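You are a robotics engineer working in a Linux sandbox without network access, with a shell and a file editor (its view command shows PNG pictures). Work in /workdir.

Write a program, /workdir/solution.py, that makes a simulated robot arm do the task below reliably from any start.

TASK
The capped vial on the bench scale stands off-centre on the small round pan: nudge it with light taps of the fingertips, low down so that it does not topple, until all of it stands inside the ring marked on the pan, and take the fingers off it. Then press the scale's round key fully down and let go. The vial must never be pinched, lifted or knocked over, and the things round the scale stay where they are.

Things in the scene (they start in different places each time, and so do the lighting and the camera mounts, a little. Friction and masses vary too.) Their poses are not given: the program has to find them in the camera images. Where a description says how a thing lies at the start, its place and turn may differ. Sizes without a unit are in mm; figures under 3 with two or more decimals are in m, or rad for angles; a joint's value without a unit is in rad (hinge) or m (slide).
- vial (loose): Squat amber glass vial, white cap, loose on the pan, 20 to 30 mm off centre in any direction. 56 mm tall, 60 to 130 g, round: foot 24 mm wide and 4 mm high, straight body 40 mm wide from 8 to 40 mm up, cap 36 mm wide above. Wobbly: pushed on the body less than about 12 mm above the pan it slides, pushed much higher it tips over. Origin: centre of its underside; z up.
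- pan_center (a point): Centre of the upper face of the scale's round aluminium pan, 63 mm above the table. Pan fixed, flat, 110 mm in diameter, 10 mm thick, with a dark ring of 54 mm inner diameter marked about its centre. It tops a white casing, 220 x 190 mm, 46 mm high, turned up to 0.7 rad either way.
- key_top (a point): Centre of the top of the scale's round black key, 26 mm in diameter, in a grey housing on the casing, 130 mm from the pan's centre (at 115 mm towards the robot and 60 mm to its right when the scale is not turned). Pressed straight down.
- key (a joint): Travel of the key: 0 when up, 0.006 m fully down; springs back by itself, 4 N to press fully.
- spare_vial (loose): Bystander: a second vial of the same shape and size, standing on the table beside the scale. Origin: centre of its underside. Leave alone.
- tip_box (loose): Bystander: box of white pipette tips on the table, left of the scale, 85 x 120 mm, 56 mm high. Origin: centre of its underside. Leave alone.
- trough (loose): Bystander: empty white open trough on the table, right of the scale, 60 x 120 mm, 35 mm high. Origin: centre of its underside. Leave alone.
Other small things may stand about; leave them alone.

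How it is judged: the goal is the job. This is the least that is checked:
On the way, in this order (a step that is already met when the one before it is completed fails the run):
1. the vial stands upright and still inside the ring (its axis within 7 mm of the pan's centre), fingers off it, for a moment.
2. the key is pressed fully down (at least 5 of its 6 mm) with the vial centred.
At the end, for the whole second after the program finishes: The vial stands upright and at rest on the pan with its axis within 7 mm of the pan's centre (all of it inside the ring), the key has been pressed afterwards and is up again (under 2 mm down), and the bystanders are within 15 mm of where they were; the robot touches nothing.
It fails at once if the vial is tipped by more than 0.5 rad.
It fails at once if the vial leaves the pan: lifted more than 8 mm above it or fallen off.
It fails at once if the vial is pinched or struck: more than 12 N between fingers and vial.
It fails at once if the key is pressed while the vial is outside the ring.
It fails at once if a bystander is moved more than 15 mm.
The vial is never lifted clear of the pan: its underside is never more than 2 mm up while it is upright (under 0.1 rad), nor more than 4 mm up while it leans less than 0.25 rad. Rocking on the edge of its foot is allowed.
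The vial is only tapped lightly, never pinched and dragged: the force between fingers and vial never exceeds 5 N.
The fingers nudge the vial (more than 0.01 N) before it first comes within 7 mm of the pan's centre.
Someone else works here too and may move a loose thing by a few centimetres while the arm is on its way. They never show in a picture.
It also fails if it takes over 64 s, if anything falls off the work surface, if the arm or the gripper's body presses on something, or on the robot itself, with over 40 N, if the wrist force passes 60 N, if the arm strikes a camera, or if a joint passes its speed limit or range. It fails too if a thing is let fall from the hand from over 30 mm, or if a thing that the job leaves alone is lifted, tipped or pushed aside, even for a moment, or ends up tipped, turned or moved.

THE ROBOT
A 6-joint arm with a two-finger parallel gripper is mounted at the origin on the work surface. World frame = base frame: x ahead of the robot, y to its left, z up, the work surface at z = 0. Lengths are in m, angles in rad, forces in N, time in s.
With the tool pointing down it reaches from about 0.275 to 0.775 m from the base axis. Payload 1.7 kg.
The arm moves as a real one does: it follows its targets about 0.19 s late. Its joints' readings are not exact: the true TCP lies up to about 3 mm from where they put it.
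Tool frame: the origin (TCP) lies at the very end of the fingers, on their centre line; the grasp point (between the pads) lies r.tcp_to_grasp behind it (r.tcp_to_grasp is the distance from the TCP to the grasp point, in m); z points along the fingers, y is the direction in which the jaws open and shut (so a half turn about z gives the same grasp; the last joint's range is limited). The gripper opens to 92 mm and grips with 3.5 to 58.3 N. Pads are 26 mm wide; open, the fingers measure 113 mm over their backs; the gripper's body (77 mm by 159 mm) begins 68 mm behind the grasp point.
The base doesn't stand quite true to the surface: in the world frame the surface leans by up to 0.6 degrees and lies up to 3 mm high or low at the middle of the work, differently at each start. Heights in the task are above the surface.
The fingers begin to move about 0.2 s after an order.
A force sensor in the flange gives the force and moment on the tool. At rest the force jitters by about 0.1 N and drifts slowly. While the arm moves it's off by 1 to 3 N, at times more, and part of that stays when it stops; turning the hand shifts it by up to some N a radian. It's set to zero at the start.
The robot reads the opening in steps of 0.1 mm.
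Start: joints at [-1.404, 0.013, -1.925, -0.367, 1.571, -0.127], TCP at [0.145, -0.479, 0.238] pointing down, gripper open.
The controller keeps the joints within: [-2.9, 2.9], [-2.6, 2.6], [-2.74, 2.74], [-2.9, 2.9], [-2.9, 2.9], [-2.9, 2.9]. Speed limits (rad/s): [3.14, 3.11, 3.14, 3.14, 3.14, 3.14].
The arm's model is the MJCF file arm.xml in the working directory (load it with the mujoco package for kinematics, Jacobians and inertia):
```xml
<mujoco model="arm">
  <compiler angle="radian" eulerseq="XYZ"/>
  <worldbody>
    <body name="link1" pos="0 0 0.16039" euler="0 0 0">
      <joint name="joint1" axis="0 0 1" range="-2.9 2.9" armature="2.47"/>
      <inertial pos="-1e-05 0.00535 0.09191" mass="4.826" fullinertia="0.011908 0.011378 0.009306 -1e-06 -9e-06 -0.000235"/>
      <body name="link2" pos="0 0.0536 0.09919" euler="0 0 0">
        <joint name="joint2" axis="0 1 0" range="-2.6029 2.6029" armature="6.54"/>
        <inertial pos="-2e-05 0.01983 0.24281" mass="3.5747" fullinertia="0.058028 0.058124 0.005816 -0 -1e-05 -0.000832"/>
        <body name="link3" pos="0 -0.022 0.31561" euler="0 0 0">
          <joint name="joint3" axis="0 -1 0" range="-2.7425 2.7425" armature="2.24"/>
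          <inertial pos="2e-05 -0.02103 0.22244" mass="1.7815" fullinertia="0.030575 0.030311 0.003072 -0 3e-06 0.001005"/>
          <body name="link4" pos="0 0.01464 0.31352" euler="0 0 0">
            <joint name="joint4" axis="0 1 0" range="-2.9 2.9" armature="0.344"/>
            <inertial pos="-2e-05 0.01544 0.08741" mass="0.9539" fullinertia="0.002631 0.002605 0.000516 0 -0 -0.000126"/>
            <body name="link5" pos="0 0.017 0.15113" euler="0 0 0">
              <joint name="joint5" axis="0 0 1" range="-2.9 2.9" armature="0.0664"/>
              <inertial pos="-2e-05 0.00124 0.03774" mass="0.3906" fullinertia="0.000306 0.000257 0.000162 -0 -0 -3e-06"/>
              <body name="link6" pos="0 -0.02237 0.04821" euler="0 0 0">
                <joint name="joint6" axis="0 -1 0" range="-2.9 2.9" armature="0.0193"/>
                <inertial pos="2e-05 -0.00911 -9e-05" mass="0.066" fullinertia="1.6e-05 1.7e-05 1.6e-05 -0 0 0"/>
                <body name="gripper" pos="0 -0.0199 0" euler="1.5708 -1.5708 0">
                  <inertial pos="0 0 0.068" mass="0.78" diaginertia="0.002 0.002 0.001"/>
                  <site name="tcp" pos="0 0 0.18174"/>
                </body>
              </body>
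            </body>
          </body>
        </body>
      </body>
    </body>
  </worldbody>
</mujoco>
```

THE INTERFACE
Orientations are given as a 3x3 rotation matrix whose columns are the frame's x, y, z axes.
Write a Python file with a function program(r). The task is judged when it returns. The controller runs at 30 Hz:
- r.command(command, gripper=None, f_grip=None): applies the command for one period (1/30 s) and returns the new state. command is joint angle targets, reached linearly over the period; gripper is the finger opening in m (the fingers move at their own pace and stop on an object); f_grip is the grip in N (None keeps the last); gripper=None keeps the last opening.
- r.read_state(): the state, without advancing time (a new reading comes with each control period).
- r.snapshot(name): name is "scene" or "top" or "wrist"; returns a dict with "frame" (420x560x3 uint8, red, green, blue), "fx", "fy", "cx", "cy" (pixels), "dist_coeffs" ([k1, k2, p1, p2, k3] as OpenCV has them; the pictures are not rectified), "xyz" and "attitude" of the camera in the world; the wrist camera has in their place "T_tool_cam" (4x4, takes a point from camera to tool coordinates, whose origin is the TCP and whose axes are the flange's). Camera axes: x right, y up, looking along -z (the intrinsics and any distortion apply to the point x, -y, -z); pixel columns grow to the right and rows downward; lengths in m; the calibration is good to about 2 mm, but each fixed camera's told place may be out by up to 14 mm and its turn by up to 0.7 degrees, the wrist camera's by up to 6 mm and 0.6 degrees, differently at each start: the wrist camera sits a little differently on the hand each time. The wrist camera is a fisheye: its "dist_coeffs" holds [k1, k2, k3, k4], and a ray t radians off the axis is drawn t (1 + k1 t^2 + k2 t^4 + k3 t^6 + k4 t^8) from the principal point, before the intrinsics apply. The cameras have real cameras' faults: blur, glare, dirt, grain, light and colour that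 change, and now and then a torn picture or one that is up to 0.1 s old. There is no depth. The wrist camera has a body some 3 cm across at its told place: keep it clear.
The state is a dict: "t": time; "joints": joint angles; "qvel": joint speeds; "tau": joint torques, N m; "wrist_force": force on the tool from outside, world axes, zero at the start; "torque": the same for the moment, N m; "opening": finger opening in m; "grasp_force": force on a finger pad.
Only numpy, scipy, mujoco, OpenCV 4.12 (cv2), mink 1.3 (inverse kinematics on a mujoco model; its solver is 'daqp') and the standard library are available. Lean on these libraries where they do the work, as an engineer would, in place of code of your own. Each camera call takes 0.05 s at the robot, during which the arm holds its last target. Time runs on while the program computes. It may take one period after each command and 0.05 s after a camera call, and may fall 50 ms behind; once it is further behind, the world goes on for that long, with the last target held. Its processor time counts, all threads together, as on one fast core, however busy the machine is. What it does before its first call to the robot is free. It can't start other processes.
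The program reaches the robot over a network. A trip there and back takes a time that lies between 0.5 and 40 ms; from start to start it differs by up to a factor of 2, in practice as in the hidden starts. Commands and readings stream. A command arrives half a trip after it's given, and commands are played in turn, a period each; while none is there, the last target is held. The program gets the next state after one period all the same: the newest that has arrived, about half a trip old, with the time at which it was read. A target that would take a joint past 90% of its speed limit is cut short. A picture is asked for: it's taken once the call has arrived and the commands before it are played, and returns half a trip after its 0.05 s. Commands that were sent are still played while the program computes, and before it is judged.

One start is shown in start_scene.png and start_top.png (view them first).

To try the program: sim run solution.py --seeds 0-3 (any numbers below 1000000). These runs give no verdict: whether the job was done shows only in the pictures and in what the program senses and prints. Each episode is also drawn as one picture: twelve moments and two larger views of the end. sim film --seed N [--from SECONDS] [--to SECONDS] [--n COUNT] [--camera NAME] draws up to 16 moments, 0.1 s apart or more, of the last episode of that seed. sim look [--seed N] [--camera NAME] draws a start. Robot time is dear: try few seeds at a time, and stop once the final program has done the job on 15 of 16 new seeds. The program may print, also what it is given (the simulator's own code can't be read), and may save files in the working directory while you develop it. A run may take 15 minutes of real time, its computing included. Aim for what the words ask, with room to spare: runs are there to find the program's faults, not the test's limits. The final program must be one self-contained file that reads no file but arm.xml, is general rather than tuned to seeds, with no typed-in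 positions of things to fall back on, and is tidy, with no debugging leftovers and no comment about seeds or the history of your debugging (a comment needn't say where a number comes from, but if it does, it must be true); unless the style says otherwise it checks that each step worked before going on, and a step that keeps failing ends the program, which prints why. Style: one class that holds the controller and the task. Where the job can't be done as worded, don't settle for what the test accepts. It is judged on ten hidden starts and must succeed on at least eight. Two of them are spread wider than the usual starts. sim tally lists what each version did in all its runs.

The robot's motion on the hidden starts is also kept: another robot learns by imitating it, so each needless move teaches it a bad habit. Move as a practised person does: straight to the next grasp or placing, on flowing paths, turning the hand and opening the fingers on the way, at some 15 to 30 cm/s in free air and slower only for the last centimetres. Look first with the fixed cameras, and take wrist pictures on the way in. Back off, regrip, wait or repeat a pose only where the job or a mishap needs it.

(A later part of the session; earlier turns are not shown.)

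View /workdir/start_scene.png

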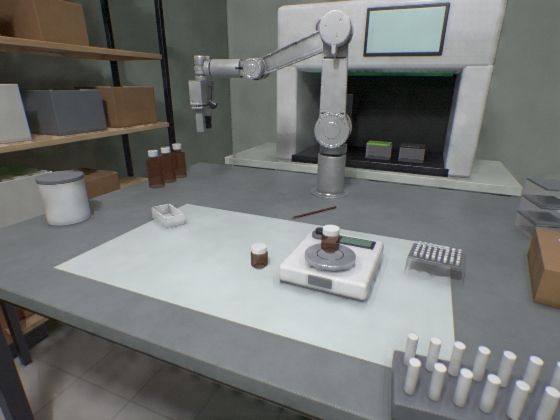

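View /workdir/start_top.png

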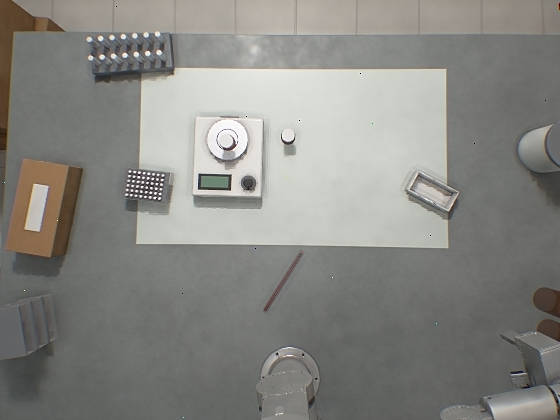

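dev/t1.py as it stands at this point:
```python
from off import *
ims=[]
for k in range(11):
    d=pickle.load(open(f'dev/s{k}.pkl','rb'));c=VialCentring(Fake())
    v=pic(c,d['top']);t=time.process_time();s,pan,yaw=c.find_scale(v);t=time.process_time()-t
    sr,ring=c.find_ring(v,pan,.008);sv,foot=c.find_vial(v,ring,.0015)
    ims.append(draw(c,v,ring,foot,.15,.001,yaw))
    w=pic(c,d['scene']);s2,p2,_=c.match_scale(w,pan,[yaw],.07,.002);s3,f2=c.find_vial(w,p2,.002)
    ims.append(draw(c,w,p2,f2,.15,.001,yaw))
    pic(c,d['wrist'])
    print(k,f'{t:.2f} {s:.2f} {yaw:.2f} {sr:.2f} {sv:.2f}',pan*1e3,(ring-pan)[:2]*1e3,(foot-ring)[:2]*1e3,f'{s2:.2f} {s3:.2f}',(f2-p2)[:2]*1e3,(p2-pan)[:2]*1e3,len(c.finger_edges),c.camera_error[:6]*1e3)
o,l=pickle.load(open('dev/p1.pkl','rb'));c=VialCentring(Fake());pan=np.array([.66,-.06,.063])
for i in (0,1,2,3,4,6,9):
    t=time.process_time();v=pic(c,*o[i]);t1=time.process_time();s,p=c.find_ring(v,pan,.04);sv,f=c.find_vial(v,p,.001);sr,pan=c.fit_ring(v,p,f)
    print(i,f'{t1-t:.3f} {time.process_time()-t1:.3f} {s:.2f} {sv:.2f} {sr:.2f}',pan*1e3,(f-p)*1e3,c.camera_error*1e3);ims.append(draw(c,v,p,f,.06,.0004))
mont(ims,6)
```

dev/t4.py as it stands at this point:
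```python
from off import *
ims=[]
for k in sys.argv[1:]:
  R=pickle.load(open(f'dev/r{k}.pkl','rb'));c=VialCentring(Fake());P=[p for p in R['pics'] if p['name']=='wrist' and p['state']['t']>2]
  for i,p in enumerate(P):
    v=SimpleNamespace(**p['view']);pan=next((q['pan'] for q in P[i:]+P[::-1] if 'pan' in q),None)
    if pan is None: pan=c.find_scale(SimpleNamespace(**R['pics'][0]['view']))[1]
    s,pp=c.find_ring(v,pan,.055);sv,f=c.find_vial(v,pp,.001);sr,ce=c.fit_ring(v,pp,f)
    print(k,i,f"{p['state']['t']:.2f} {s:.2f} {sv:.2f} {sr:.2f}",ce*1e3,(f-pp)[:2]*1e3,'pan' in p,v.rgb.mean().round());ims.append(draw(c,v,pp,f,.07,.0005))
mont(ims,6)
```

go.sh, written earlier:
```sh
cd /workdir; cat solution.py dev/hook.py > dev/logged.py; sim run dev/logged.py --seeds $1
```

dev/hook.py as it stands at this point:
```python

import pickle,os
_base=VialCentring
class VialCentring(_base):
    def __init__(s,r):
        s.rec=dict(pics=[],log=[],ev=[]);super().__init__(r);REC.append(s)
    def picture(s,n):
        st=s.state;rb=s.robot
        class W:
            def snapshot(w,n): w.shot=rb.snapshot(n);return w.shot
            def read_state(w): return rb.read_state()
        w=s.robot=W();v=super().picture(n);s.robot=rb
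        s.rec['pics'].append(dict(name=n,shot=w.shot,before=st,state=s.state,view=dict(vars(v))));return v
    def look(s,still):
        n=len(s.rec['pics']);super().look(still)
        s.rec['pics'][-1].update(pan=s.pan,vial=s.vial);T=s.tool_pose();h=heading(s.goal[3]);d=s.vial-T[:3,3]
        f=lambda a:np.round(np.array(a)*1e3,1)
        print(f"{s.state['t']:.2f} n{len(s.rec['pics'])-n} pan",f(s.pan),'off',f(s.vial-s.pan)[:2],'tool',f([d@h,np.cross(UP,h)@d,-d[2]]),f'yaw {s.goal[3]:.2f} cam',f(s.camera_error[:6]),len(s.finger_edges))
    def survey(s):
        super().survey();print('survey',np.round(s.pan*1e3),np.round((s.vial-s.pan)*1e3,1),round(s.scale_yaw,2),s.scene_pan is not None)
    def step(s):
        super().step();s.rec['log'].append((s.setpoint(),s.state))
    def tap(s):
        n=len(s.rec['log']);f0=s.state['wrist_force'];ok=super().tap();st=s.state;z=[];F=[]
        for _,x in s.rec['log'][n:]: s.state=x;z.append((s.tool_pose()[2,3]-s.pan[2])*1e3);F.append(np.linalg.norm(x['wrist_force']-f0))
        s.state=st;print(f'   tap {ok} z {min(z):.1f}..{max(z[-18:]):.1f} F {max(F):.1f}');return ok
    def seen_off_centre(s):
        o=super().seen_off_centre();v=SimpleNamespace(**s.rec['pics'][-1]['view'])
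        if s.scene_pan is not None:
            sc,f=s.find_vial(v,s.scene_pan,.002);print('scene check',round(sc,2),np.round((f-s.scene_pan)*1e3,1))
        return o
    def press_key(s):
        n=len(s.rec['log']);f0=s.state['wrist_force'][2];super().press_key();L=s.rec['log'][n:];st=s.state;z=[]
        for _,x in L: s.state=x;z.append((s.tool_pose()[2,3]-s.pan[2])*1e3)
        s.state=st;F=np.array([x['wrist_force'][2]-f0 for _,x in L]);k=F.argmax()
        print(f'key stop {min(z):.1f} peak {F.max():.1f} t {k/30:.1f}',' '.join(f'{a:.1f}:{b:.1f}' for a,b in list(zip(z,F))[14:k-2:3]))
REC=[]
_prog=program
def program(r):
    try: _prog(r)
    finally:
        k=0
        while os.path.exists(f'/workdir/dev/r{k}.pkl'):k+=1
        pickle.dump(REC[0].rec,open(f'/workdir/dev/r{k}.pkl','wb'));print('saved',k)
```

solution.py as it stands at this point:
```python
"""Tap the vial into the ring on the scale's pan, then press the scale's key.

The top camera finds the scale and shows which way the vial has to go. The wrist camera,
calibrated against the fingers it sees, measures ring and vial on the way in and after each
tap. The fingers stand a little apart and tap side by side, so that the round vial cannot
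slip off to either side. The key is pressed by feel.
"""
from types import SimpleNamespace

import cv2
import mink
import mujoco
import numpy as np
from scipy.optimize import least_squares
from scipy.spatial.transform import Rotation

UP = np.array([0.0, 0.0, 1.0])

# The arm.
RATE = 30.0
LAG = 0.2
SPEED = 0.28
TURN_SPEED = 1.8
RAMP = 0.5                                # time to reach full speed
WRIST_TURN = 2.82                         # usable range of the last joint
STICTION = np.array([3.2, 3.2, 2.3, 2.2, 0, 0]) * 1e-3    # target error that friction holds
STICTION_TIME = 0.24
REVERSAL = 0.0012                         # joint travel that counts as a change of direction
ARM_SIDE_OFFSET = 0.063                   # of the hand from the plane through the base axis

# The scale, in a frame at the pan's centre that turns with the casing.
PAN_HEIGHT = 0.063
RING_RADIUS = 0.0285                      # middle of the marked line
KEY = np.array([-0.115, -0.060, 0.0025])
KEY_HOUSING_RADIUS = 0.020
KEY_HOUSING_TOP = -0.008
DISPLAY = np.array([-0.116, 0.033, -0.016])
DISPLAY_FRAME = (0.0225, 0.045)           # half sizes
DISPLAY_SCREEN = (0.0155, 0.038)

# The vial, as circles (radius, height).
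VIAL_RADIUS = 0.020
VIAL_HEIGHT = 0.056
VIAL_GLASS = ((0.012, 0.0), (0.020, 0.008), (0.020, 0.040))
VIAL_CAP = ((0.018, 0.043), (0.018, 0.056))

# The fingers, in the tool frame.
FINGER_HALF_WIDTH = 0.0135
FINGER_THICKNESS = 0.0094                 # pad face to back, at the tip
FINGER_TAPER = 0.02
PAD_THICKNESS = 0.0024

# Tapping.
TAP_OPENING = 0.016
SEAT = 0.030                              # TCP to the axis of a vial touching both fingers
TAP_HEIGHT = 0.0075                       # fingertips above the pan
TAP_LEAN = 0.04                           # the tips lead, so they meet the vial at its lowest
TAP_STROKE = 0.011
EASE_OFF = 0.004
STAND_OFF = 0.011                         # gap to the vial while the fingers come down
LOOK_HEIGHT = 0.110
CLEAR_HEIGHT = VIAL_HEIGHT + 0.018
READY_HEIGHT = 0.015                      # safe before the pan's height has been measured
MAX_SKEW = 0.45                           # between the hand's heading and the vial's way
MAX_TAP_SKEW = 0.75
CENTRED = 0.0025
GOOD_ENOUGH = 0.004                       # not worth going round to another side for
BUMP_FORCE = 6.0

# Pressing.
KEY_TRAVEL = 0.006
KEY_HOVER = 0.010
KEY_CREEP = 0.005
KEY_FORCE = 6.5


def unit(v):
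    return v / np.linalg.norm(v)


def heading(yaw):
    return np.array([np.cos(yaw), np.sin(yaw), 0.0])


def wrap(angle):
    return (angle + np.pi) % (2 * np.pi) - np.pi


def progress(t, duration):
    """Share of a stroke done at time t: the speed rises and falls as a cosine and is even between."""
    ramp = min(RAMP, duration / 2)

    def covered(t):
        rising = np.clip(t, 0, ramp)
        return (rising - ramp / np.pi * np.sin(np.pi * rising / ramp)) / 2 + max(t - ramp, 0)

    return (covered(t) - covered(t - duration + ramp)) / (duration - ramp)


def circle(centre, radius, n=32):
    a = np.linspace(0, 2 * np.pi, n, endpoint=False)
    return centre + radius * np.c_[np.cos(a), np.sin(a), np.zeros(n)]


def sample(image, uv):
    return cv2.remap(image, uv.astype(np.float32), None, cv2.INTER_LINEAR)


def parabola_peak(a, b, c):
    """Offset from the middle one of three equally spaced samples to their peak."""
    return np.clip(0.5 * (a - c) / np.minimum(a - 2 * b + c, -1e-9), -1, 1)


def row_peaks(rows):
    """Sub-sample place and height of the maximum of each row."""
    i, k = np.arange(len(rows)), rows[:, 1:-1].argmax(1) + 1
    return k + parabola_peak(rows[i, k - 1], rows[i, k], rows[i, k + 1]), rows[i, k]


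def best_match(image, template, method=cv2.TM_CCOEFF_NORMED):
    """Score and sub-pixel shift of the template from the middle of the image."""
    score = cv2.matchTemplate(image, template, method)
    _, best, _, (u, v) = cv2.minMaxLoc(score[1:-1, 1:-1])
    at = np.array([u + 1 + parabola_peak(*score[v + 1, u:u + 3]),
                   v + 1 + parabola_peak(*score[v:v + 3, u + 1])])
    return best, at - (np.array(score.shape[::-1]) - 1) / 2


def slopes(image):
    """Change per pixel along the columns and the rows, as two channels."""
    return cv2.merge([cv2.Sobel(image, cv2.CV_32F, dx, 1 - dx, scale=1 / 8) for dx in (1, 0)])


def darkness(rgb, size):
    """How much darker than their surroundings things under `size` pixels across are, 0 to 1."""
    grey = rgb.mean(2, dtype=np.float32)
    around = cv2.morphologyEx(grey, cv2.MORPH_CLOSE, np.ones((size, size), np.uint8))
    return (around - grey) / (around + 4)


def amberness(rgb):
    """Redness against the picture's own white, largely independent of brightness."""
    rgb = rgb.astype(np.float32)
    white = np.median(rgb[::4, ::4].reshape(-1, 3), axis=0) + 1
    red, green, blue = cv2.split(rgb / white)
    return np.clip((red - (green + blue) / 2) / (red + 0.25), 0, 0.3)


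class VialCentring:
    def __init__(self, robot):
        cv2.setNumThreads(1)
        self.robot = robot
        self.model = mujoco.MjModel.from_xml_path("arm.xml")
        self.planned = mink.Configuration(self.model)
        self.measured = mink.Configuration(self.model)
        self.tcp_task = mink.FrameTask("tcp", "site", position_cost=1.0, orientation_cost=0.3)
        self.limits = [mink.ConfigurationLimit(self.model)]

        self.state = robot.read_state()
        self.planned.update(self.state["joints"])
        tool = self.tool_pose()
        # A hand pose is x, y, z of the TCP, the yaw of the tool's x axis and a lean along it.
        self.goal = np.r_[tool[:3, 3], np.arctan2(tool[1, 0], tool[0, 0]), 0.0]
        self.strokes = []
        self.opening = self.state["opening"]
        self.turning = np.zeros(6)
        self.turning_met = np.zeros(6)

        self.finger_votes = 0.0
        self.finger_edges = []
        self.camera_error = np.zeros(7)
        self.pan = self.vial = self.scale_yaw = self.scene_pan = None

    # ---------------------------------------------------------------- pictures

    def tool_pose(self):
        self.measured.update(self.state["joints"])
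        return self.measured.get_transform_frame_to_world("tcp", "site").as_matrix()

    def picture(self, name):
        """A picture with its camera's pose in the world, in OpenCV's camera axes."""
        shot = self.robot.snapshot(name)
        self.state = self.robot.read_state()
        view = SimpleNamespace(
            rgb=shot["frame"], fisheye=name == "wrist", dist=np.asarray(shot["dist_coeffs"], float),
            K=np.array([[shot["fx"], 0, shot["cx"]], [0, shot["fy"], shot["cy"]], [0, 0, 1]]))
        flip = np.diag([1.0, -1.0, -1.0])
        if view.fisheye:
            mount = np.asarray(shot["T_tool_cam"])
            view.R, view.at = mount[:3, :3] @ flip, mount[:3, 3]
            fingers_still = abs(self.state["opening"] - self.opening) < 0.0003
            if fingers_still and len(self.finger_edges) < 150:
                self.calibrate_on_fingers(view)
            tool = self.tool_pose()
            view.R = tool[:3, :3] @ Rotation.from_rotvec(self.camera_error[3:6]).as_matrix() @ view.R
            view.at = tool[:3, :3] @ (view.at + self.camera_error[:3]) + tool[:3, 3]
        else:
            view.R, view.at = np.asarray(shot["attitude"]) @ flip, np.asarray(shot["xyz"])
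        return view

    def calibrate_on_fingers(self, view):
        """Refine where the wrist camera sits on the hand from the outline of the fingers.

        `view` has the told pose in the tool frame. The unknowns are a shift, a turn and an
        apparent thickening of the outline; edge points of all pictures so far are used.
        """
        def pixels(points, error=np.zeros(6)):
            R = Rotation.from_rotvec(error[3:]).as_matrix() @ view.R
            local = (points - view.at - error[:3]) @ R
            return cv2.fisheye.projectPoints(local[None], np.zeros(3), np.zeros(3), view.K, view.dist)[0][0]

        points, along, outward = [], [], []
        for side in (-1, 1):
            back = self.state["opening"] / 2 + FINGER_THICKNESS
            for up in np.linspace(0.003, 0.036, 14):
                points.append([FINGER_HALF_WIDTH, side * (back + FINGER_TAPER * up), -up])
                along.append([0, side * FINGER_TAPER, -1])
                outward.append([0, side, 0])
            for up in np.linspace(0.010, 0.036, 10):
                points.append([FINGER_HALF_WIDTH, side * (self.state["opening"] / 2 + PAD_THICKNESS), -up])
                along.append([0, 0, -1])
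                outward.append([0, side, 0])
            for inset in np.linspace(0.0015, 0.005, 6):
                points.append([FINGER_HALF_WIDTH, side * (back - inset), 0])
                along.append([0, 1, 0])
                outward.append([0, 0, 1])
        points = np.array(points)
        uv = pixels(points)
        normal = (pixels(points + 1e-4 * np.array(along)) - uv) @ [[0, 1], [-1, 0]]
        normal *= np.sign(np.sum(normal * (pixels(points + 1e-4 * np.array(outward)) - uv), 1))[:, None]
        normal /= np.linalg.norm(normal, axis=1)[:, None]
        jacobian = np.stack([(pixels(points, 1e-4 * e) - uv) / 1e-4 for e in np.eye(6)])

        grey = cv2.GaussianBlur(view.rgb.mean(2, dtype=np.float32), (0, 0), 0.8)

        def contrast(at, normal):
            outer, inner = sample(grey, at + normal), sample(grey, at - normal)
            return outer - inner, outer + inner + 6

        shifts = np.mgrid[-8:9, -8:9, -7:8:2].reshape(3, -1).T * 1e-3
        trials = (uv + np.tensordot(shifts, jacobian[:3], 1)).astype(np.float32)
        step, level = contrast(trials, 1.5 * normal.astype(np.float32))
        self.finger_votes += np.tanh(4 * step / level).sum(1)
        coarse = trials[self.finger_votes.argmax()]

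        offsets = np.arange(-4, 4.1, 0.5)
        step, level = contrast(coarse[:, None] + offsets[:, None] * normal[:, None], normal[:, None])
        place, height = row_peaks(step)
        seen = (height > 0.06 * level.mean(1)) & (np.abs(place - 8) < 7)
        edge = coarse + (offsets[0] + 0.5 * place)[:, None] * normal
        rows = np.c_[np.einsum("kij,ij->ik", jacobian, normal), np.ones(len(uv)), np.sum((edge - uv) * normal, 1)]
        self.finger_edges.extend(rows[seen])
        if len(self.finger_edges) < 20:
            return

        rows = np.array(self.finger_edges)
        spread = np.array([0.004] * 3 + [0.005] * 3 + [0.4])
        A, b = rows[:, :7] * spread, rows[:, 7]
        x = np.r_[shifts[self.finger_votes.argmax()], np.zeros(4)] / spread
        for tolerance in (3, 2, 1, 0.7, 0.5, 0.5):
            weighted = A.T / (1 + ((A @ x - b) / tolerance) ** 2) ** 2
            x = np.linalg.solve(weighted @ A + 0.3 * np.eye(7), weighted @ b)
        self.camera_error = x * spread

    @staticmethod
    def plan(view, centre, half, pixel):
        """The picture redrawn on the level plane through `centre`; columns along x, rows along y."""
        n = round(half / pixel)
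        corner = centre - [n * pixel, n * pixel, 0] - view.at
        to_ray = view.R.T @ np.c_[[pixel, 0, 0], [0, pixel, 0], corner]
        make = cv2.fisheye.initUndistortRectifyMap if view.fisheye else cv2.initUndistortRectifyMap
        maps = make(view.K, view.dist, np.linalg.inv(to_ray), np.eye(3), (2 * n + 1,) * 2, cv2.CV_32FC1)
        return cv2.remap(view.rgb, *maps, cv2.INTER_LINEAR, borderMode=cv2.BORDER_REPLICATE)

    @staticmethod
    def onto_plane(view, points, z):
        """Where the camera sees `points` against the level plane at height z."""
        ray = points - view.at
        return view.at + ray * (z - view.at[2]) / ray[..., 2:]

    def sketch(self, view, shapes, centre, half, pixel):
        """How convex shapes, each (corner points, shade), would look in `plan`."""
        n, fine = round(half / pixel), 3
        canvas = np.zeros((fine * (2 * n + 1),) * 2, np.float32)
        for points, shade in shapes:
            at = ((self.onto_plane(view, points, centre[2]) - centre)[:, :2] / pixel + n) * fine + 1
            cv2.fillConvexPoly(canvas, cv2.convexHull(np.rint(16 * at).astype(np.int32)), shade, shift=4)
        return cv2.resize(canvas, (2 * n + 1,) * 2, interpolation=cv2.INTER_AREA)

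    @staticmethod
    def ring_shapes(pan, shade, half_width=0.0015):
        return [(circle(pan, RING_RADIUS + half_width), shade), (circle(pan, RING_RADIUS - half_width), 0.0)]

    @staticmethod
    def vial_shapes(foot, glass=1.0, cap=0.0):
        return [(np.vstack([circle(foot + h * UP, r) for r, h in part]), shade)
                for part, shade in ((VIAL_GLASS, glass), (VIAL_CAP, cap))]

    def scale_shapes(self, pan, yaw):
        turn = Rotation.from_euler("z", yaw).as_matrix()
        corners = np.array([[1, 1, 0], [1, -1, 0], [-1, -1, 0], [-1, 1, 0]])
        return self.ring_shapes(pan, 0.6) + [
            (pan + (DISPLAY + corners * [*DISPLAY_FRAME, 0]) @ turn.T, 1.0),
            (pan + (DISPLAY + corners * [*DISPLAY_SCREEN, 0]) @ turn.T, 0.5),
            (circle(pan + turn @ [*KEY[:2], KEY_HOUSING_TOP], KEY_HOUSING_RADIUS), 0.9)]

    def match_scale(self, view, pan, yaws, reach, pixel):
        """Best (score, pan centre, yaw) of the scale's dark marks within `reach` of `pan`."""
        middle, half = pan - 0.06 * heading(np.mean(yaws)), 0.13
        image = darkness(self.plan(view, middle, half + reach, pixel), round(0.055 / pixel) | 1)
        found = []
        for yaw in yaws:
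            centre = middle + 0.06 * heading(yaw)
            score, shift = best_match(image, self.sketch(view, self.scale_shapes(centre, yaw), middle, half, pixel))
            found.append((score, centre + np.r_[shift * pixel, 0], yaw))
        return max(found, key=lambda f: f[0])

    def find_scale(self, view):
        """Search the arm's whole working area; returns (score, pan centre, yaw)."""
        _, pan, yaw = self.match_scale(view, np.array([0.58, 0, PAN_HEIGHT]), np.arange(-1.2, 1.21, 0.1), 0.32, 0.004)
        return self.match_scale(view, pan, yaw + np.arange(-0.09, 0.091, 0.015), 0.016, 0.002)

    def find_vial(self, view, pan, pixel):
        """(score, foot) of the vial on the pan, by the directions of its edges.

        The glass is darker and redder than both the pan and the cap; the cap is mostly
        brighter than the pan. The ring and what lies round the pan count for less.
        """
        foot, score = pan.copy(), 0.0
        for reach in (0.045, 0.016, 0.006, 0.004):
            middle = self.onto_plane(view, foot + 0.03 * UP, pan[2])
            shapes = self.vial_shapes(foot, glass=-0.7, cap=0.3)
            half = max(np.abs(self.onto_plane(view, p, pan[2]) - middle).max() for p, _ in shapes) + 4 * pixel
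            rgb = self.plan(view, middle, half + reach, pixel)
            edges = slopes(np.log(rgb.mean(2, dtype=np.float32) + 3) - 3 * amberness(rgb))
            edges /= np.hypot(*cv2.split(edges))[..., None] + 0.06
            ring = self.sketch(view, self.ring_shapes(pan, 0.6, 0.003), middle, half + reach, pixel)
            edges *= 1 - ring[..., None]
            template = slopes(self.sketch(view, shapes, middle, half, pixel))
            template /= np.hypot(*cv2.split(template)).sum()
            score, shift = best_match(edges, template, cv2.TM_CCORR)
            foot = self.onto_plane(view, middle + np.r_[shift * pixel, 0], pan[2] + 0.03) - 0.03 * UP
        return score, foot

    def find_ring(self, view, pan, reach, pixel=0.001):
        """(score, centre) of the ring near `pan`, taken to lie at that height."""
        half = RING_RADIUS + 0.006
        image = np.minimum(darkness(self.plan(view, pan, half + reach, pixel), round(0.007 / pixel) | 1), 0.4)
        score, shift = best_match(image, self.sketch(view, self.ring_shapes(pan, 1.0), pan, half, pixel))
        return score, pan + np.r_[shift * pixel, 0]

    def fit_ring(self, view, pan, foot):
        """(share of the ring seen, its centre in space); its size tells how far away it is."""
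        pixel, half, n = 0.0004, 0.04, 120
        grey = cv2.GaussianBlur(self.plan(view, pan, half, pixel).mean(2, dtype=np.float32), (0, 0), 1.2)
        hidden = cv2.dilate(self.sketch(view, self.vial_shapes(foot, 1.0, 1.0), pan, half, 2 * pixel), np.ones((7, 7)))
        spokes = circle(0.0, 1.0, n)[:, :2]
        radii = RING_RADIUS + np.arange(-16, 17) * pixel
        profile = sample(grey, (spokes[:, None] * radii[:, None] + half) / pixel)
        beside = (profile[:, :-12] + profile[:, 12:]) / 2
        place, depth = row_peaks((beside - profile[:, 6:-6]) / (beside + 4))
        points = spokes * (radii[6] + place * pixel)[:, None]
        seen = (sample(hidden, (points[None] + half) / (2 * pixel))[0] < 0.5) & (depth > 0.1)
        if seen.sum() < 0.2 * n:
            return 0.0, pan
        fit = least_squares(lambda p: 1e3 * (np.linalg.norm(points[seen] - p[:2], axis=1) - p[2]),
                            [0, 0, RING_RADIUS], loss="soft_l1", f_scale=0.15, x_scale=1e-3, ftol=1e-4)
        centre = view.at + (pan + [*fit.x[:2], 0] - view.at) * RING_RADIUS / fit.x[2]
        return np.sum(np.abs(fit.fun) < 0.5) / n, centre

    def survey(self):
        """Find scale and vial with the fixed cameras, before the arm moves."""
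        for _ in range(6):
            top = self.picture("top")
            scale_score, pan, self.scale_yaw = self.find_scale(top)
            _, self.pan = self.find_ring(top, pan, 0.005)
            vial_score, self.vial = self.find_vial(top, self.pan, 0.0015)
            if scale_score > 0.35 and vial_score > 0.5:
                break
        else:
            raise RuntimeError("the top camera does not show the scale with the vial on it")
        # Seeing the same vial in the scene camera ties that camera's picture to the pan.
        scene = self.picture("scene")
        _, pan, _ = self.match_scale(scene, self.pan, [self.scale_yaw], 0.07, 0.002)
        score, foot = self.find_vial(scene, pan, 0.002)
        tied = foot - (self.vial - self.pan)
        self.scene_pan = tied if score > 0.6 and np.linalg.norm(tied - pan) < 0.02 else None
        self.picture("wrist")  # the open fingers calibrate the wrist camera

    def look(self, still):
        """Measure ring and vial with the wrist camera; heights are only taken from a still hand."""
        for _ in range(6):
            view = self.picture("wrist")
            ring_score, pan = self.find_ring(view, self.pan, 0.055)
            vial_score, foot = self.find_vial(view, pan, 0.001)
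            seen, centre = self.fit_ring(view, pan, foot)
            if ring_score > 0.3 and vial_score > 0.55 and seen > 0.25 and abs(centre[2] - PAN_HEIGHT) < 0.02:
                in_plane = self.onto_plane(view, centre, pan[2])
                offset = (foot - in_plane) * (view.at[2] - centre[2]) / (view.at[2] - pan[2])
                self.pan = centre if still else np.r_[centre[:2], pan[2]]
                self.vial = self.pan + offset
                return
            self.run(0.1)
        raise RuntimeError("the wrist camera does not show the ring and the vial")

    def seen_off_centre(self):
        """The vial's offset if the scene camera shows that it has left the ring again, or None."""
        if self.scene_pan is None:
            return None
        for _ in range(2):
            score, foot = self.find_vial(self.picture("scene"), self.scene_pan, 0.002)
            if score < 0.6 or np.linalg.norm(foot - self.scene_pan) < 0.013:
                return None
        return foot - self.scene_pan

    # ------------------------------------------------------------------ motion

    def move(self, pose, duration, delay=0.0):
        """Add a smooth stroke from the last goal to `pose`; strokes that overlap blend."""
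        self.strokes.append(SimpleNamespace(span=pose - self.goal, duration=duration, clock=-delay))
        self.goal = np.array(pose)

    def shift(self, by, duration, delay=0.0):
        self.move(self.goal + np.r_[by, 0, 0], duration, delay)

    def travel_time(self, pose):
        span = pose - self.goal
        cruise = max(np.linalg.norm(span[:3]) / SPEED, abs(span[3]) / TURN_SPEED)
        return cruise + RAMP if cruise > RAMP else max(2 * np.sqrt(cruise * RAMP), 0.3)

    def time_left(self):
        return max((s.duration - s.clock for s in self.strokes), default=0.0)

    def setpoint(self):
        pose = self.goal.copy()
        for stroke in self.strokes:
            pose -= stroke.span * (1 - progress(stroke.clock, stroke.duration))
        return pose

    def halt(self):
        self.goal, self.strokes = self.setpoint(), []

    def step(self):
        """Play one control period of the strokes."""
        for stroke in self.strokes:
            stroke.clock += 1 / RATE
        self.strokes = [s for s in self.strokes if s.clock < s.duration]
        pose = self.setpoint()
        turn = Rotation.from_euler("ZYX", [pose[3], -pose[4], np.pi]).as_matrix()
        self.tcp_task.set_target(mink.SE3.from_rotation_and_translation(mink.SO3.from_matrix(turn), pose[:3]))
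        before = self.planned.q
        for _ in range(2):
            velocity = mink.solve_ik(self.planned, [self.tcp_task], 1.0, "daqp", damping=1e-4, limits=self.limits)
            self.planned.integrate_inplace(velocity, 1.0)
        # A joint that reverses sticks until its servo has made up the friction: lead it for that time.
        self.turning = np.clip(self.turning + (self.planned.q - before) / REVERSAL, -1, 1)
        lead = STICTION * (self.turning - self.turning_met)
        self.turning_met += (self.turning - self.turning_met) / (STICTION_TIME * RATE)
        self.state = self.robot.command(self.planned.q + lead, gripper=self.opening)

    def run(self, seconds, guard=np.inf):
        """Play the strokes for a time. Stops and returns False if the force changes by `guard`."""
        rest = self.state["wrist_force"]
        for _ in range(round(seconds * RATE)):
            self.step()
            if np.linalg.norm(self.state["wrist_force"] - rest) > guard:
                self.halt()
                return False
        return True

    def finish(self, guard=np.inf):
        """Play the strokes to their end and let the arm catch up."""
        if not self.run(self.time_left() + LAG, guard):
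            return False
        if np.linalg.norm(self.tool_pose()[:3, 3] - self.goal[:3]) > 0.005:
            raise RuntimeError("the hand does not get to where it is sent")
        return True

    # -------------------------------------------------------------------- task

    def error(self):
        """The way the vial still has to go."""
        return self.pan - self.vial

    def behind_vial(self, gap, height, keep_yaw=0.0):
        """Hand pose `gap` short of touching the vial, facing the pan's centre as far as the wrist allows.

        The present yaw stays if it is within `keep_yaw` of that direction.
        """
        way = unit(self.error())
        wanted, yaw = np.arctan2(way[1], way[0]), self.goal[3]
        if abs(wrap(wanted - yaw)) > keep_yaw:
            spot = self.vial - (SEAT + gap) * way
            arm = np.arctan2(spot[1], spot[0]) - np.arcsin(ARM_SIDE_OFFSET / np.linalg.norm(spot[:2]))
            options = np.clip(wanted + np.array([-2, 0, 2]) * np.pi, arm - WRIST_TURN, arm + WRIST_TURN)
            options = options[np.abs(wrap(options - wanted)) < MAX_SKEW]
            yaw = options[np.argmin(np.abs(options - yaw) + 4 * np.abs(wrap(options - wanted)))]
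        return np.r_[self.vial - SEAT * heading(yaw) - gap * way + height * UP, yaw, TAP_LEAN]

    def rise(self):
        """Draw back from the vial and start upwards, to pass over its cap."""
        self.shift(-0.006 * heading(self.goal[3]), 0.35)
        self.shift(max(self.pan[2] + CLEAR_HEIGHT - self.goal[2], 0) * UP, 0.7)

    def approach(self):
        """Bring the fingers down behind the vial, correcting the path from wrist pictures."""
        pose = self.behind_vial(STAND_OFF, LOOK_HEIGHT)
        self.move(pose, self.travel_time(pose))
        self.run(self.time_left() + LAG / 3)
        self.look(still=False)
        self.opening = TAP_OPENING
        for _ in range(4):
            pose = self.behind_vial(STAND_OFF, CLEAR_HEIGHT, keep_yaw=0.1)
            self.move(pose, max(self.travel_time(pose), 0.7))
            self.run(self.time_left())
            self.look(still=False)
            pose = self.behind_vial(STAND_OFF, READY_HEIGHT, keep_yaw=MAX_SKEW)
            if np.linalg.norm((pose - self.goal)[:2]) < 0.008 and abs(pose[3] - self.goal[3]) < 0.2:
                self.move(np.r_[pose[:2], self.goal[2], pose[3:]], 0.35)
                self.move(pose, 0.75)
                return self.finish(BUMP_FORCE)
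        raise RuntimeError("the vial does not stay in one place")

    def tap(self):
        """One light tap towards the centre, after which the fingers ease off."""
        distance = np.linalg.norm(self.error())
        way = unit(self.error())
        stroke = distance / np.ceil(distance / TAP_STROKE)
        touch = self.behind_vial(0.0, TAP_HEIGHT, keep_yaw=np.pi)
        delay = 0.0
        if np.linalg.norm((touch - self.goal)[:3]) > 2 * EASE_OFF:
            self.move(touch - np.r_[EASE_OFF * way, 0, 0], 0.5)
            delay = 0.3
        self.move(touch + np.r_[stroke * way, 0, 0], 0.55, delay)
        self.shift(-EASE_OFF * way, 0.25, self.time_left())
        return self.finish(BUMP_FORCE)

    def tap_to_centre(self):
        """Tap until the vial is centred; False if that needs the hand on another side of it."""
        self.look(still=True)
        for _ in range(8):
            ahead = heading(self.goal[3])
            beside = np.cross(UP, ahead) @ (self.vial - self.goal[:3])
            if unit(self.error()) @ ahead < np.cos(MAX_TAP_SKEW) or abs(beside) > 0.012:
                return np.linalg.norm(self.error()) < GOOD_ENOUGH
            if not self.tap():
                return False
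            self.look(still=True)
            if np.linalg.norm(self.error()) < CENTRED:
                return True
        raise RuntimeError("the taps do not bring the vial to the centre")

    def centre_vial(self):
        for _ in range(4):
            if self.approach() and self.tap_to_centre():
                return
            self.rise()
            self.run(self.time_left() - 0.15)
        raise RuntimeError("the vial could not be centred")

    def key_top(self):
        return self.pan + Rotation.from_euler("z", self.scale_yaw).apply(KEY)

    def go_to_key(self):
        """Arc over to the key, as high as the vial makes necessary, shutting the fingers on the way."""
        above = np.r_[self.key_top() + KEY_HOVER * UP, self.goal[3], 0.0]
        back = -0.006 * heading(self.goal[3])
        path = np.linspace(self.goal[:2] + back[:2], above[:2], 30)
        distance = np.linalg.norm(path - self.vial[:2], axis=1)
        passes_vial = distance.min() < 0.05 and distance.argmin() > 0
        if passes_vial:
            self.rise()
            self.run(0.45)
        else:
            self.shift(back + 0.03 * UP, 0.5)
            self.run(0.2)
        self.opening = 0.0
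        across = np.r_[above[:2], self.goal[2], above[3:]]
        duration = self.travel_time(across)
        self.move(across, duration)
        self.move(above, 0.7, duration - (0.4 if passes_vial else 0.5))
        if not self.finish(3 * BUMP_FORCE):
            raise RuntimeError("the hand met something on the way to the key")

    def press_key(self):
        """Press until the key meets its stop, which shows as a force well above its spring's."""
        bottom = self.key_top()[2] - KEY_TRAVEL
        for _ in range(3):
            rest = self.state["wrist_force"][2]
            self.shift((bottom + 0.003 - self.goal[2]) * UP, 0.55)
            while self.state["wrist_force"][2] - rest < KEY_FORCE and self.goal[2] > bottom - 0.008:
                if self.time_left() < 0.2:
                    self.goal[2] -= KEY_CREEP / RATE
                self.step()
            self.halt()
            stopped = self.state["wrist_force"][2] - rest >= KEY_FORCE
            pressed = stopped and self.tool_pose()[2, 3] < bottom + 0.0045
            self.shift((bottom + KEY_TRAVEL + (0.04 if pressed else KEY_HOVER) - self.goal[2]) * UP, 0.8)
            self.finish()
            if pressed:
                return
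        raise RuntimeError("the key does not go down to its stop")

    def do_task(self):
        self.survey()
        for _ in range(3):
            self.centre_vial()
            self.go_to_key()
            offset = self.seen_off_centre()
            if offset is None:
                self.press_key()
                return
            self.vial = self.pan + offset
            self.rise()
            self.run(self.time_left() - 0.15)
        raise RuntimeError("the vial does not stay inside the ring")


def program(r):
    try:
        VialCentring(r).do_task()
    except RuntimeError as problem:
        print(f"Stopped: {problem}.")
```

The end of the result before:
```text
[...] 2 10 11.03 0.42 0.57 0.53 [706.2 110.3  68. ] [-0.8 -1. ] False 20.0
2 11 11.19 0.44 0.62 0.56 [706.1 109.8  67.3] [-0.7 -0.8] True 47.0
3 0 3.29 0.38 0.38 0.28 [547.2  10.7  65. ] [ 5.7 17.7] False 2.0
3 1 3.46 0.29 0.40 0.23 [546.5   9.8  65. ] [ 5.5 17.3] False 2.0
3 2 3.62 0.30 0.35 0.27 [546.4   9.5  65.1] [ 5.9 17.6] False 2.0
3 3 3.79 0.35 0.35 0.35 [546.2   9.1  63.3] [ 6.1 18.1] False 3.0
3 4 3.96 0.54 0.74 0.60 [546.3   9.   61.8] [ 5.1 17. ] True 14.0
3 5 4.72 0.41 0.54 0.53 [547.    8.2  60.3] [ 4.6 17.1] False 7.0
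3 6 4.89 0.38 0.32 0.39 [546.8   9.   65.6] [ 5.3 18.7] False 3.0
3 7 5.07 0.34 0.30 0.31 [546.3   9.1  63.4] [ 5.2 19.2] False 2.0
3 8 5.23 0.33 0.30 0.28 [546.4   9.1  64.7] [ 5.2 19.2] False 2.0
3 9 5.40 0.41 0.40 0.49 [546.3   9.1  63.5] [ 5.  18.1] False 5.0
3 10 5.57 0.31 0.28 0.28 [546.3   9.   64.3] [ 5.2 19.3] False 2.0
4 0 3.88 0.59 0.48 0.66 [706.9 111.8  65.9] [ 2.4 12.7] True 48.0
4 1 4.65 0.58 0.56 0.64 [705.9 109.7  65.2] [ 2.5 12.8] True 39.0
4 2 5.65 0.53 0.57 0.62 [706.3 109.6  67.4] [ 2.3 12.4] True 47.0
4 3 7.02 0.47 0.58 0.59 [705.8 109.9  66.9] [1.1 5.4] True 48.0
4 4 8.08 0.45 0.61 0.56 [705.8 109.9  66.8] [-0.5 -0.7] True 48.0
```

```bash
cd /workdir; python - <<'E'
s=open('solution.py').read()
def rep(a,b):
    global s
    assert a in s,a
    s=s.replace(a,b)
def between(a,b,new):
    global s
    i=s.index(a);j=s.index(b,i);s=s[:i]+new+s[j:]
between('        foot, score = pan.copy(), 0.0\n','    def find_ring','''        def extent(foot):
            """Middle and half size of the vial in the plan."""
            outline = self.onto_plane(view, np.vstack([p for p, _ in self.vial_shapes(foot)]), pan[2])
            return (outline.max(0) + outline.min(0)) / 2, np.ptp(outline, axis=0).max() / 2 + 4 * pixel

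        centre, half = extent(pan)
        half += 0.07
        rgb = self.plan(view, centre, half, pixel)
        edges = slopes(np.log(rgb.mean(2, dtype=np.float32) + 3) - 3 * amberness(rgb))
        edges /= np.hypot(*cv2.split(edges))[..., None] + 0.06
        edges *= 1 - self.sketch(view, self.ring_shapes(pan, 0.6, 0.003), centre, half, pixel)[..., None]

        def match(foot, reach):
            middle, size = extent(foot)
            at = np.rint((middle - centre) / pixel).astype(int)
            template = slopes(self.sketch(view, self.vial_shapes(foot, -0.7, 0.3), centre + at * pixel, size, pixel))
            template /= np.hypot(*cv2.split(template)).sum()
            width = len(template) + 2 * round(reach / pixel)
            x, y = at[:2] + len(edges) // 2 - width // 2 + len(edges)
            score, shift = best_match(padded[y:y + width, x:x + width], template, cv2.TM_CCORR)
            return score, foot + np.r_[shift * pixel, 0] * (1 - 0.035 / (view.at[2] - pan[2]))

        padded = cv2.copyMakeBorder(edges, *[len(edges)] * 4, cv2.BORDER_CONSTANT)
        score, foot = max((match(start, 0.022) for start in [pan, *circle(pan, 0.026, 6)]), key=lambda m: m[0])
        for reach in (0.008, 0.004):
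            score, foot = match(foot, reach)
        return score, foot

''')
rep("brighter than the pan. The ring and what lies round the pan count for less.","brighter than the pan. Edges on the ring count for less.")
between('    def look(','    def seen_off','''    def look(self, tries):
        """Measure ring and vial with the wrist camera; False if no picture is good enough.

        A faint vial is believed only where it is expected. The pan's height is taken only while
        the hand keeps its own, as a picture may be a little old.
        """
        for _ in range(tries):
            self.measured.update(self.state["joints"])
            sinking = self.measured.get_frame_jacobian("tcp", "site")[2] @ self.state["qvel"]
            view = self.picture("wrist")
            _, pan = self.find_ring(view, self.pan, 0.055)
            score, foot = self.find_vial(view, pan, 0.001)
            seen, centre = self.fit_ring(view, pan, foot)
            offset = foot - self.onto_plane(view, centre, pan[2])
            offset *= (view.at[2] - centre[2]) / (view.at[2] - pan[2])
            expected = np.linalg.norm(offset + self.error()) < 0.003
            if seen > 0.25 and abs(centre[2] - PAN_HEIGHT) < 0.015 and score > (0.25 if expected else 0.4):
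                self.pan = centre if abs(sinking) < 0.02 else np.r_[centre[:2], pan[2]]
                self.vial = self.pan + offset
                return True
            self.run(0.1)
        return False

''')
rep("scale_score > 0.35 and vial_score > 0.5","scale_score > 0.35 and vial_score > 0.35")
rep("score > 0.6 and np.linalg.norm(tied","score > 0.4 and np.linalg.norm(tied")
rep("if score < 0.6 or","if score < 0.4 or")
between('    def behind_vial','        wanted, yaw','''    def within(self, distance):
        return np.linalg.norm(self.error()) < distance

    def way(self):
        return heading(self.goal[3]) if self.within(CENTRED) else unit(self.error())

    def behind_vial(self, gap, height, keep_yaw=0.0):
        """Hand pose `gap` short of touching the vial, facing the pan's centre as far as the wrist allows.

        The present yaw stays if it is within `keep_yaw` of that direction.
        """
        way = self.way()
''')
between('    def rise','    def key_top','''    def rise(self, height=CLEAR_HEIGHT, duration=0.7):
        """Draw back from the vial and start upwards, by default to pass over its cap."""
        climb = self.pan[2] + height - self.goal[2]
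        if climb > 0.005:
            self.shift(-DRAW_BACK * heading(self.goal[3]), 0.35)
            self.shift(climb * UP, duration)

    def hover(self, height):
        """Move to above the place behind the vial, and look while the arm is arriving."""
        pose = self.behind_vial(STAND_OFF, height, keep_yaw=0.1 if self.over_scale else 0.0)
        self.move(pose, max(self.travel_time(pose), 0.7))
        self.run(self.time_left() + (0.0 if self.over_scale else LAG / 3))
        if not self.look(tries=25):
            raise RuntimeError("the wrist camera does not show the ring and the vial")
        self.over_scale = True

    def line_up(self):
        """Hover just over the cap's height until the picture agrees with where the hand is."""
        for _ in range(5):
            self.hover(CLEAR_HEIGHT)
            off = self.behind_vial(STAND_OFF, CLEAR_HEIGHT, keep_yaw=MAX_SKEW) - self.goal
            if np.linalg.norm(off[:2]) < 0.008 and abs(off[3]) < 0.2:
                return
        raise RuntimeError("the vial does not stay in one place")

    def descend(self):
        pose = self.behind_vial(STAND_OFF, READY_HEIGHT, keep_yaw=MAX_SKEW)
        self.move(np.r_[pose[:2], self.goal[2], pose[3:]], 0.35)
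        self.move(pose, 0.75)
        return self.finish(BUMP_FORCE)

    def tap(self):
        """One light tap towards the centre, after which the fingers ease off."""
        distance, way = np.linalg.norm(self.error()), self.way()
        stroke = distance / np.ceil(distance / TAP_STROKE)
        touch = self.behind_vial(0.0, TAP_HEIGHT, keep_yaw=np.pi)
        delay = 0.0
        if np.linalg.norm((touch - self.goal)[:3]) > 2 * EASE_OFF:
            self.move(touch - np.r_[EASE_OFF * way, 0, 0], 0.5)
            delay = 0.3
        self.move(touch + np.r_[stroke * way, 0, 0], 0.55, delay)
        self.shift(-EASE_OFF * way, 0.25, self.time_left())
        self.vial = self.vial + stroke * way
        return self.finish(BUMP_FORCE)

    def tap_to_centre(self):
        """Tap until the vial is seen centred; False if the hand has to come at it afresh."""
        for _ in range(8):
            seen = self.look(tries=4)
            ahead = heading(self.goal[3])
            beside = np.cross(UP, ahead) @ (self.vial - self.goal[:3])
            if self.within(CENTRED) or self.way() @ ahead < np.cos(MAX_TAP_SKEW) or abs(beside) > 0.012:
                return seen and self.within(GOOD_ENOUGH)
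            if not self.tap():
                return False
        raise RuntimeError("the taps do not bring the vial to the centre")

    def centre_vial(self):
        for _ in range(4):
            self.line_up()
            if self.within(GOOD_ENOUGH) or (self.descend() and self.tap_to_centre()):
                return
            self.rise()
            self.run(self.time_left() - 0.15)
        raise RuntimeError("the vial could not be centred")

''')
rep("back = -0.006 * heading","back = -DRAW_BACK * heading")
rep("self.shift(back + 0.03 * UP, 0.5)","self.rise(0.035, 0.5)")
rep("STAND_OFF = 0.011","DRAW_BACK = 0.006\nSTAND_OFF = 0.011")
rep("READY_HEIGHT = 0.015                      # safe before the pan's height has been measured","READY_HEIGHT = 0.014                      # where the pan's height is measured from close by")
rep('''        self.survey()
        for _ in range(3):
''','''        self.survey()
        self.hover(LOOK_HEIGHT)
        for _ in range(3):
            self.opening = TAP_OPENING
''')
rep("self.scale_yaw = self.scene_pan = None\n","self.scale_yaw = self.scene_pan = None\n        self.over_scale = False\n")
open('solution.py','w').write(s)
h=open('dev/hook.py').read()
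h=h.replace("look(s,still)","look(s,tries)").replace("super().look(still)","ok=super().look(tries)").replace("len(s.finger_edges))","len(s.finger_edges),'' if ok else 'FAILED');return ok").replace(",f'yaw {s.goal[3]:.2f} cam',f(s.camera_error[:6]),",",f'yaw {s.goal[3]:.2f}',f(s.camera_error[:3]),")
open('dev/hook.py','w').write(h)
E
cd dev; python t1.py | cut -c1-110;python t4.py 3 4; sh go.sh 1,2,4,5
```

```text
0 0.06 0.71 -0.68 0.54 0.69 [660.4 -73.3  63. ] [0.  0.3] [ 1.8 15.8] 0.56 0.56 [-0.1 12.2] [-38.5 -13.8] 60 [
1 0.04 0.56 0.12 0.63 0.63 [630.5  -9.5  63. ] [0.2 0.9] [-11.8  -1.5] 0.52 0.68 [-15.2   1.8] [16.8 15. ] 60 
2 0.04 0.69 -0.60 0.47 0.67 [648.6 -51.6  63. ] [-0.6  1.4] [ 7.4 -8.7] 0.43 0.55 [  6.  -14.3] [-26.9 -19.2] 
3 0.05 0.63 0.63 0.49 0.63 [534.6  25.8  63. ] [-1.  -0.4] [ 5.2 16. ] 0.51 0.63 [-0.9 12.1] [ 38.1 -12.2] 29 
4 0.04 0.63 -0.57 0.55 0.69 [686.3   3.1  63. ] [ 0.4 -0.2] [-23.3   2.9] 0.46 0.58 [-21.6   7.1] [ 0.2 11.5] 
5 0.05 0.77 -0.17 0.54 0.72 [ 686.8 -120.9   63. ] [-0.2  0.6] [  3.4 -25.8] 0.49 0.59 [  2.2 -25.6] [ 5.4 -1.
6 0.04 0.56 -0.38 0.52 0.56 [706.9 107.7  63. ] [0.1 1.4] [ 4.2 12.7] 0.45 0.69 [ 0.9 10.2] [-21.2   8.3] 60 [
7 0.05 0.63 -0.31 0.46 0.65 [665.  -60.9  63. ] [-1.1  1.5] [-20.6  -6.6] 0.54 0.55 [-20.8  -5. ] [ -4.3 -13. 
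8 0.04 0.70 0.42 0.76 0.56 [561.5 117.7  63. ] [-0.3 -0.9] [ -3.1 -11.4] 0.53 0.68 [ -8.7 -12.7] [27.5 11.7] 2
9 0.04 0.74 -0.50 0.46 0.71 [624.4 -90.9  63. ] [-0.2  1.2] [13.9 -2.7] 0.49 0.57 [12.9 -0.8] [0.6 8.2] 60 [ 2
10 0.04 0.63 0.39 0.51 0.62 [650.2  64.3  63. ] [-0.5  0.3] [-7.9  2.9] 0.60 0.61 [-11.1   4. ] [-10.   -0.4] 
0 0.000 0.026 0.53 0.61 0.68 [651.5 -68.9  66.5] [ 0.5 16.4  0. ] [0. 0. 0. 0. 0. 0. 0.]
1 0.011 0.029 0.57 0.57 0.67 [653.6 -72.7  64.9] [ 0.2 16.5  0. ] [   2.2   -3.4    1.4   -1.8    2.5    0.1 -
2 0.000 0.028 0.60 0.55 0.68 [653.6 -72.7  65.2] [ 0.2 16.7  0. ] [   2.2   -3.4    1.4   -1.8    2.5    0.1 -
3 0.000 0.026 0.64 0.52 0.62 [653.6 -73.   64.7] [ 0.1 15.9  0. ] [   2.2   -3.4    1.4   -1.8    2.5    0.1 -
4 0.000 0.028 0.61 0.51 0.61 [653.5 -73.1  64.9] [ 0.1 15.9  0. ] [   2.2   -3.4    1.4   -1.8    2.5    0.1 -
6 0.000 0.026 0.61 0.48 0.61 [653.5 -73.1  64.9] [ 0.1 15.9  0. ] [   2.2   -3.4    1.4   -1.8    2.5    0.1 -
9 0.000 0.025 0.54 0.64 0.58 [652.9 -71.1  64.7] [ 0.1 15.4  0. ] [   2.2   -3.4    1.4   -1.8    2.5    0.1 -
3 0 3.29 0.38 0.26 0.28 [547.2  10.7  65. ] [ 6.4 18. ] False 2.0
3 1 3.46 0.29 0.31 0.23 [546.5   9.8  65. ] [ 6.5 18.1] False 2.0
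3 2 3.62 0.30 0.31 0.27 [546.4   9.5  65.1] [ 6.3 18.2] False 2.0
3 3 3.79 0.35 0.34 0.35 [546.2   9.1  63.3] [ 6.2 17.9] False 3.0
3 4 3.96 0.54 0.76 0.60 [546.3   9.   61.8] [ 5.  16.9] True 14.0
3 5 4.72 0.41 0.54 0.53 [547.    8.2  60.3] [ 4.6 17.1] False 7.0
3 6 4.89 0.38 0.33 0.39 [546.8   9.   65.6] [ 5.2 18.9] False 3.0
3 7 5.07 0.34 0.30 0.31 [546.3   9.1  63.4] [ 5.2 19.3] False 2.0
3 8 5.23 0.33 0.29 0.28 [546.4   9.1  64.7] [ 5.3 19.2] False 2.0
3 9 5.40 0.41 0.39 0.49 [546.3   9.1  63.5] [ 5.  18.1] False 5.0
3 10 5.57 0.31 0.29 0.28 [546.3   9.   64.3] [ 5.3 19.2] False 2.0
4 0 3.88 0.59 0.49 0.66 [706.9 111.8  65.9] [ 2.4 12.7] True 48.0
4 1 4.65 0.58 0.55 0.64 [705.9 109.7  65.2] [ 2.5 12.8] True 39.0
4 2 5.65 0.53 0.56 0.62 [706.3 109.6  67.4] [ 2.3 12.4] True 47.0
4 3 7.02 0.47 0.58 0.59 [705.8 109.9  66.9] [1.1 5.4] True 48.0
4 4 8.08 0.45 0.60 0.55 [705.8 109.9  66.7] [-0.5 -0.7] True 48.0
seed 1: ran (32.0 s, 0.05 s of it while the program computed)
  peaks (forces smoothed over 0.04 s; joint_speed as a share of its limit): {'wrist_N': 3.85, 'joint_speed': 0.61}
  printed:
    survey [534.  25.  63.] [ 5.2 16.   0. ] 0.63 True
    3.67 n3 pan [546.4  10.2  65.3] off [ 6.  17.7] tool [ 49.2  17.2 108.1] yaw -1.89 [0.2 2.5 0.3] 121 
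    4.61 n2 pan [546.7   9.2  64.6] off [ 5.3 18.9] tool [40.8 -0.4 74.8] yaw -1.89 [ 0.4  2.7 -0.1] 161 
    6.12 n4 pan [556.1  42.4  50.3] off [-11.6 -38.1] tool [65.5  0.4 28.4] yaw -1.89 [ 0.4  2.7 -0.1] 161 
    8.98 n1 pan [544.6   9.2  61.7] off [ 4.8 17.3] tool [60.4  1.9 62.9] yaw 1.28 [ 0.4  2.7 -0.1] 161 
    11.28 n1 pan [545.7  10.1  71.9] off [ 4.4 18.1] tool [36.  -1.2 66.7] yaw -1.84 [ 0.4  2.7 -0.1] 161 
    12.78 n4 pan [546.4   8.9  63.9] off [ 5.2 18.8] tool [41.1  2.  22. ] yaw -1.84 [ 0.4  2.7 -0.1] 161 
       tap True z 6.8..8.5 F 2.1
    14.75 n4 pan [546.4   8.9  63.9] off [2.6 9.4] tool [34.3  0.1  7.3] yaw -1.84 [ 0.4  2.7 -0.1] 161 FAILED
       tap True z 6.6..8.4 F 1.4
    16.42 n4 pan [546.4   8.9  63.9] off [0. 0.] tool [34.2  0.1  7.3] yaw -1.84 [ 0.4  2.7 -0.1] 161 FAILED
    17.72 n1 pan [546.7   8.   74.7] off [-0.6  1.8] tool [40.  -0.2 62.1] yaw -1.84 [ 0.4  2.7 -0.1] 161 
    scene check 0.68 [2.4 0.1 0. ]
    Stopped: the key does not go down to its stop.
    saved 8
seed 2: ran (13.53 s)
  peaks (forces smoothed over 0.04 s; joint_speed as a share of its limit): {'wrist_N': 19.17, 'joint_speed': 0.24}
  printed:
    survey [687.   3.  63.] [-23.3   2.9   0. ] -0.57 True
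    3.30 n1 pan [676.7   4.6  63.8] off [-23.    2.4] tool [ 33.    1.  110.5] yaw -0.12 [ 3.2 -1.9 -2.1] 109 
    4.08 n1 pan [675.8   3.6  63.8] off [-23.4   2.4] tool [39.9 -0.9 74.9] yaw -0.12 [ 3.3 -1.7 -2.5] 169 
    5.08 n1 pan [676.5   3.3  64.9] off [-23.2   2.5] tool [42.  -1.  13.6] yaw -0.12 [ 3.3 -1.7 -2.5] 169 
       tap True z 6.6..7.7 F 1.4
    6.44 n1 pan [676.2   3.2  64.9] off [-14.8   1.3] tool [34.4  0.   7.6] yaw -0.12 [ 3.3 -1.7 -2.5] 169 
       tap True z 6.4..8.4 F 1.4
    7.51 n1 pan [676.1   3.1  64.5] off [-7.2  0.7] tool [34.2  0.   8. ] yaw -0.12 [ 3.3 -1.7 -2.5] 169 
       tap True z 6.4..8.7 F 2.0
    8.58 n1 pan [676.1   3.1  64.3] off [0.3 0.1] tool [34.3  0.   7.8] yaw -0.12 [ 3.3 -1.7 -2.5] 169 
    scene check 0.58 [-1.4  0.   0. ]
    key stop -3.6 peak 14.9 t 1.3 4.4:-0.2 0.7:1.7 -1.1:2.2 -1.6:3.0 -2.0:3.1 -2.6:3.3 -3.2:3.3 -3.5:10.6
    saved 6
seed 4: ran (12.74 s)
  peaks (forces smoothed over 0.04 s; joint_speed as a share of its limit): {'wrist_N': 19.97, 'joint_speed': 0.38}
  printed:
    survey [648. -50.  63.] [ 7.4 -8.7  0. ] -0.6 True
    3.19 n1 pan [657.  -53.3  66.4] off [ 7.5 -8.6] tool [ 33.1  -7.1 108.6] yaw 2.28 [-2.3 -1.2 -6.1] 112 
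    3.96 n1 pan [656.3 -54.2  66.4] off [ 7.9 -9.1] tool [39.2  0.6 74.8] yaw 2.28 [-2.1 -1.3 -6.5] 153 
    4.96 n1 pan [656.1 -54.5  67.5] off [ 7.5 -8.5] tool [41.6  0.6 13.7] yaw 2.28 [-2.1 -1.3 -6.5] 153 
       tap True z 7.8..8.6 F 1.4
    6.33 n1 pan [655.8 -54.6  66.8] off [ 3.9 -4. ] tool [34.3  0.2  8.1] yaw 2.28 [-2.1 -1.3 -6.5] 153 
       tap True z 6.8..8.7 F 1.4
    7.39 n1 pan [655.9 -54.7  66.7] off [-0.4  0.3] tool [34.3  0.6  7.5] yaw 2.28 [-2.1 -1.3 -6.5] 153 
    scene check 0.48 [0.4 1.3 0. ]
    key stop -2.2 peak 15.8 t 1.1 4.6:-0.2 0.9:1.8 -0.9:2.9 -1.5:3.5 -2.0:3.4 -2.2:13.6
    saved 5
seed 5: ran (16.14 s)
  peaks (forces smoothed over 0.04 s; joint_speed as a share of its limit): {'wrist_N': 20.7, 'joint_speed': 0.24}
  printed:
    survey [664. -59.  63.] [-20.6  -6.6   0. ] -0.31 True
    3.34 n3 pan [668.  -57.2  62.4] off [-21.4  -7.5] tool [ 45.    0.4 111. ] yaw 0.31 [-4.8 -1.9 -3.8] 85 
    4.77 n5 pan [667.9 -56.3  59.3] off [-23.   -8.9] tool [39.1  0.4 77.4] yaw 0.31 [-4.9 -1.9 -3. ] 156 
    5.93 n2 pan [668.2 -57.   59.2] off [-22.3  -8.6] tool [41.5 -0.1 14.9] yaw 0.31 [-4.9 -1.9 -3. ] 156 
       tap True z 6.6..7.7 F 1.1
    7.47 n2 pan [668.  -57.1  58.6] off [-17.2  -6.8] tool [31.3  0.1  8.3] yaw 0.31 [-4.9 -1.9 -3. ] 156 
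       tap True z 6.4..8.8 F 1.3
    8.69 n2 pan [668.1 -57.5  61. ] off [-11.3  -4.4] tool [31.  -0.1  5.3] yaw 0.31 [-4.9 -1.9 -3. ] 156 
       tap True z 5.3..7.3 F 1.5
    9.93 n2 pan [668.1 -57.5  61.1] off [-8.1 -3.6] tool [31.3 -0.   7.7] yaw 0.31 [-4.9 -1.9 -3. ] 156 
       tap True z 6.4..8.4 F 1.4
    10.99 n1 pan [668.5 -58.   64. ] off [-2.4 -0.7] tool [31.6 -0.3  4.6] yaw 0.31 [-4.9 -1.9 -3. ] 156 
    scene check 0.6 [1.2 1.5 0. ]
    key stop -4.4 peak 16.1 t 1.6 4.4:-0.0 0.6:1.5 -1.1:2.0 -1.7:2.4 -2.0:2.7 -2.5:3.1 -3.0:3.2 -3.6:3.5 -4.1:3.7 -4.3:11.6 -4.4:15.9
    saved 7
seed 1 drawn, picture: /workdir/pics/film_21_1.png
seed 2 drawn, picture: /workdir/pics/film_21_2.png
seed 4 drawn, picture: /workdir/pics/film_21_4.png
seed 5 drawn, picture: /workdir/pics/film_21_5.png
4 run
```

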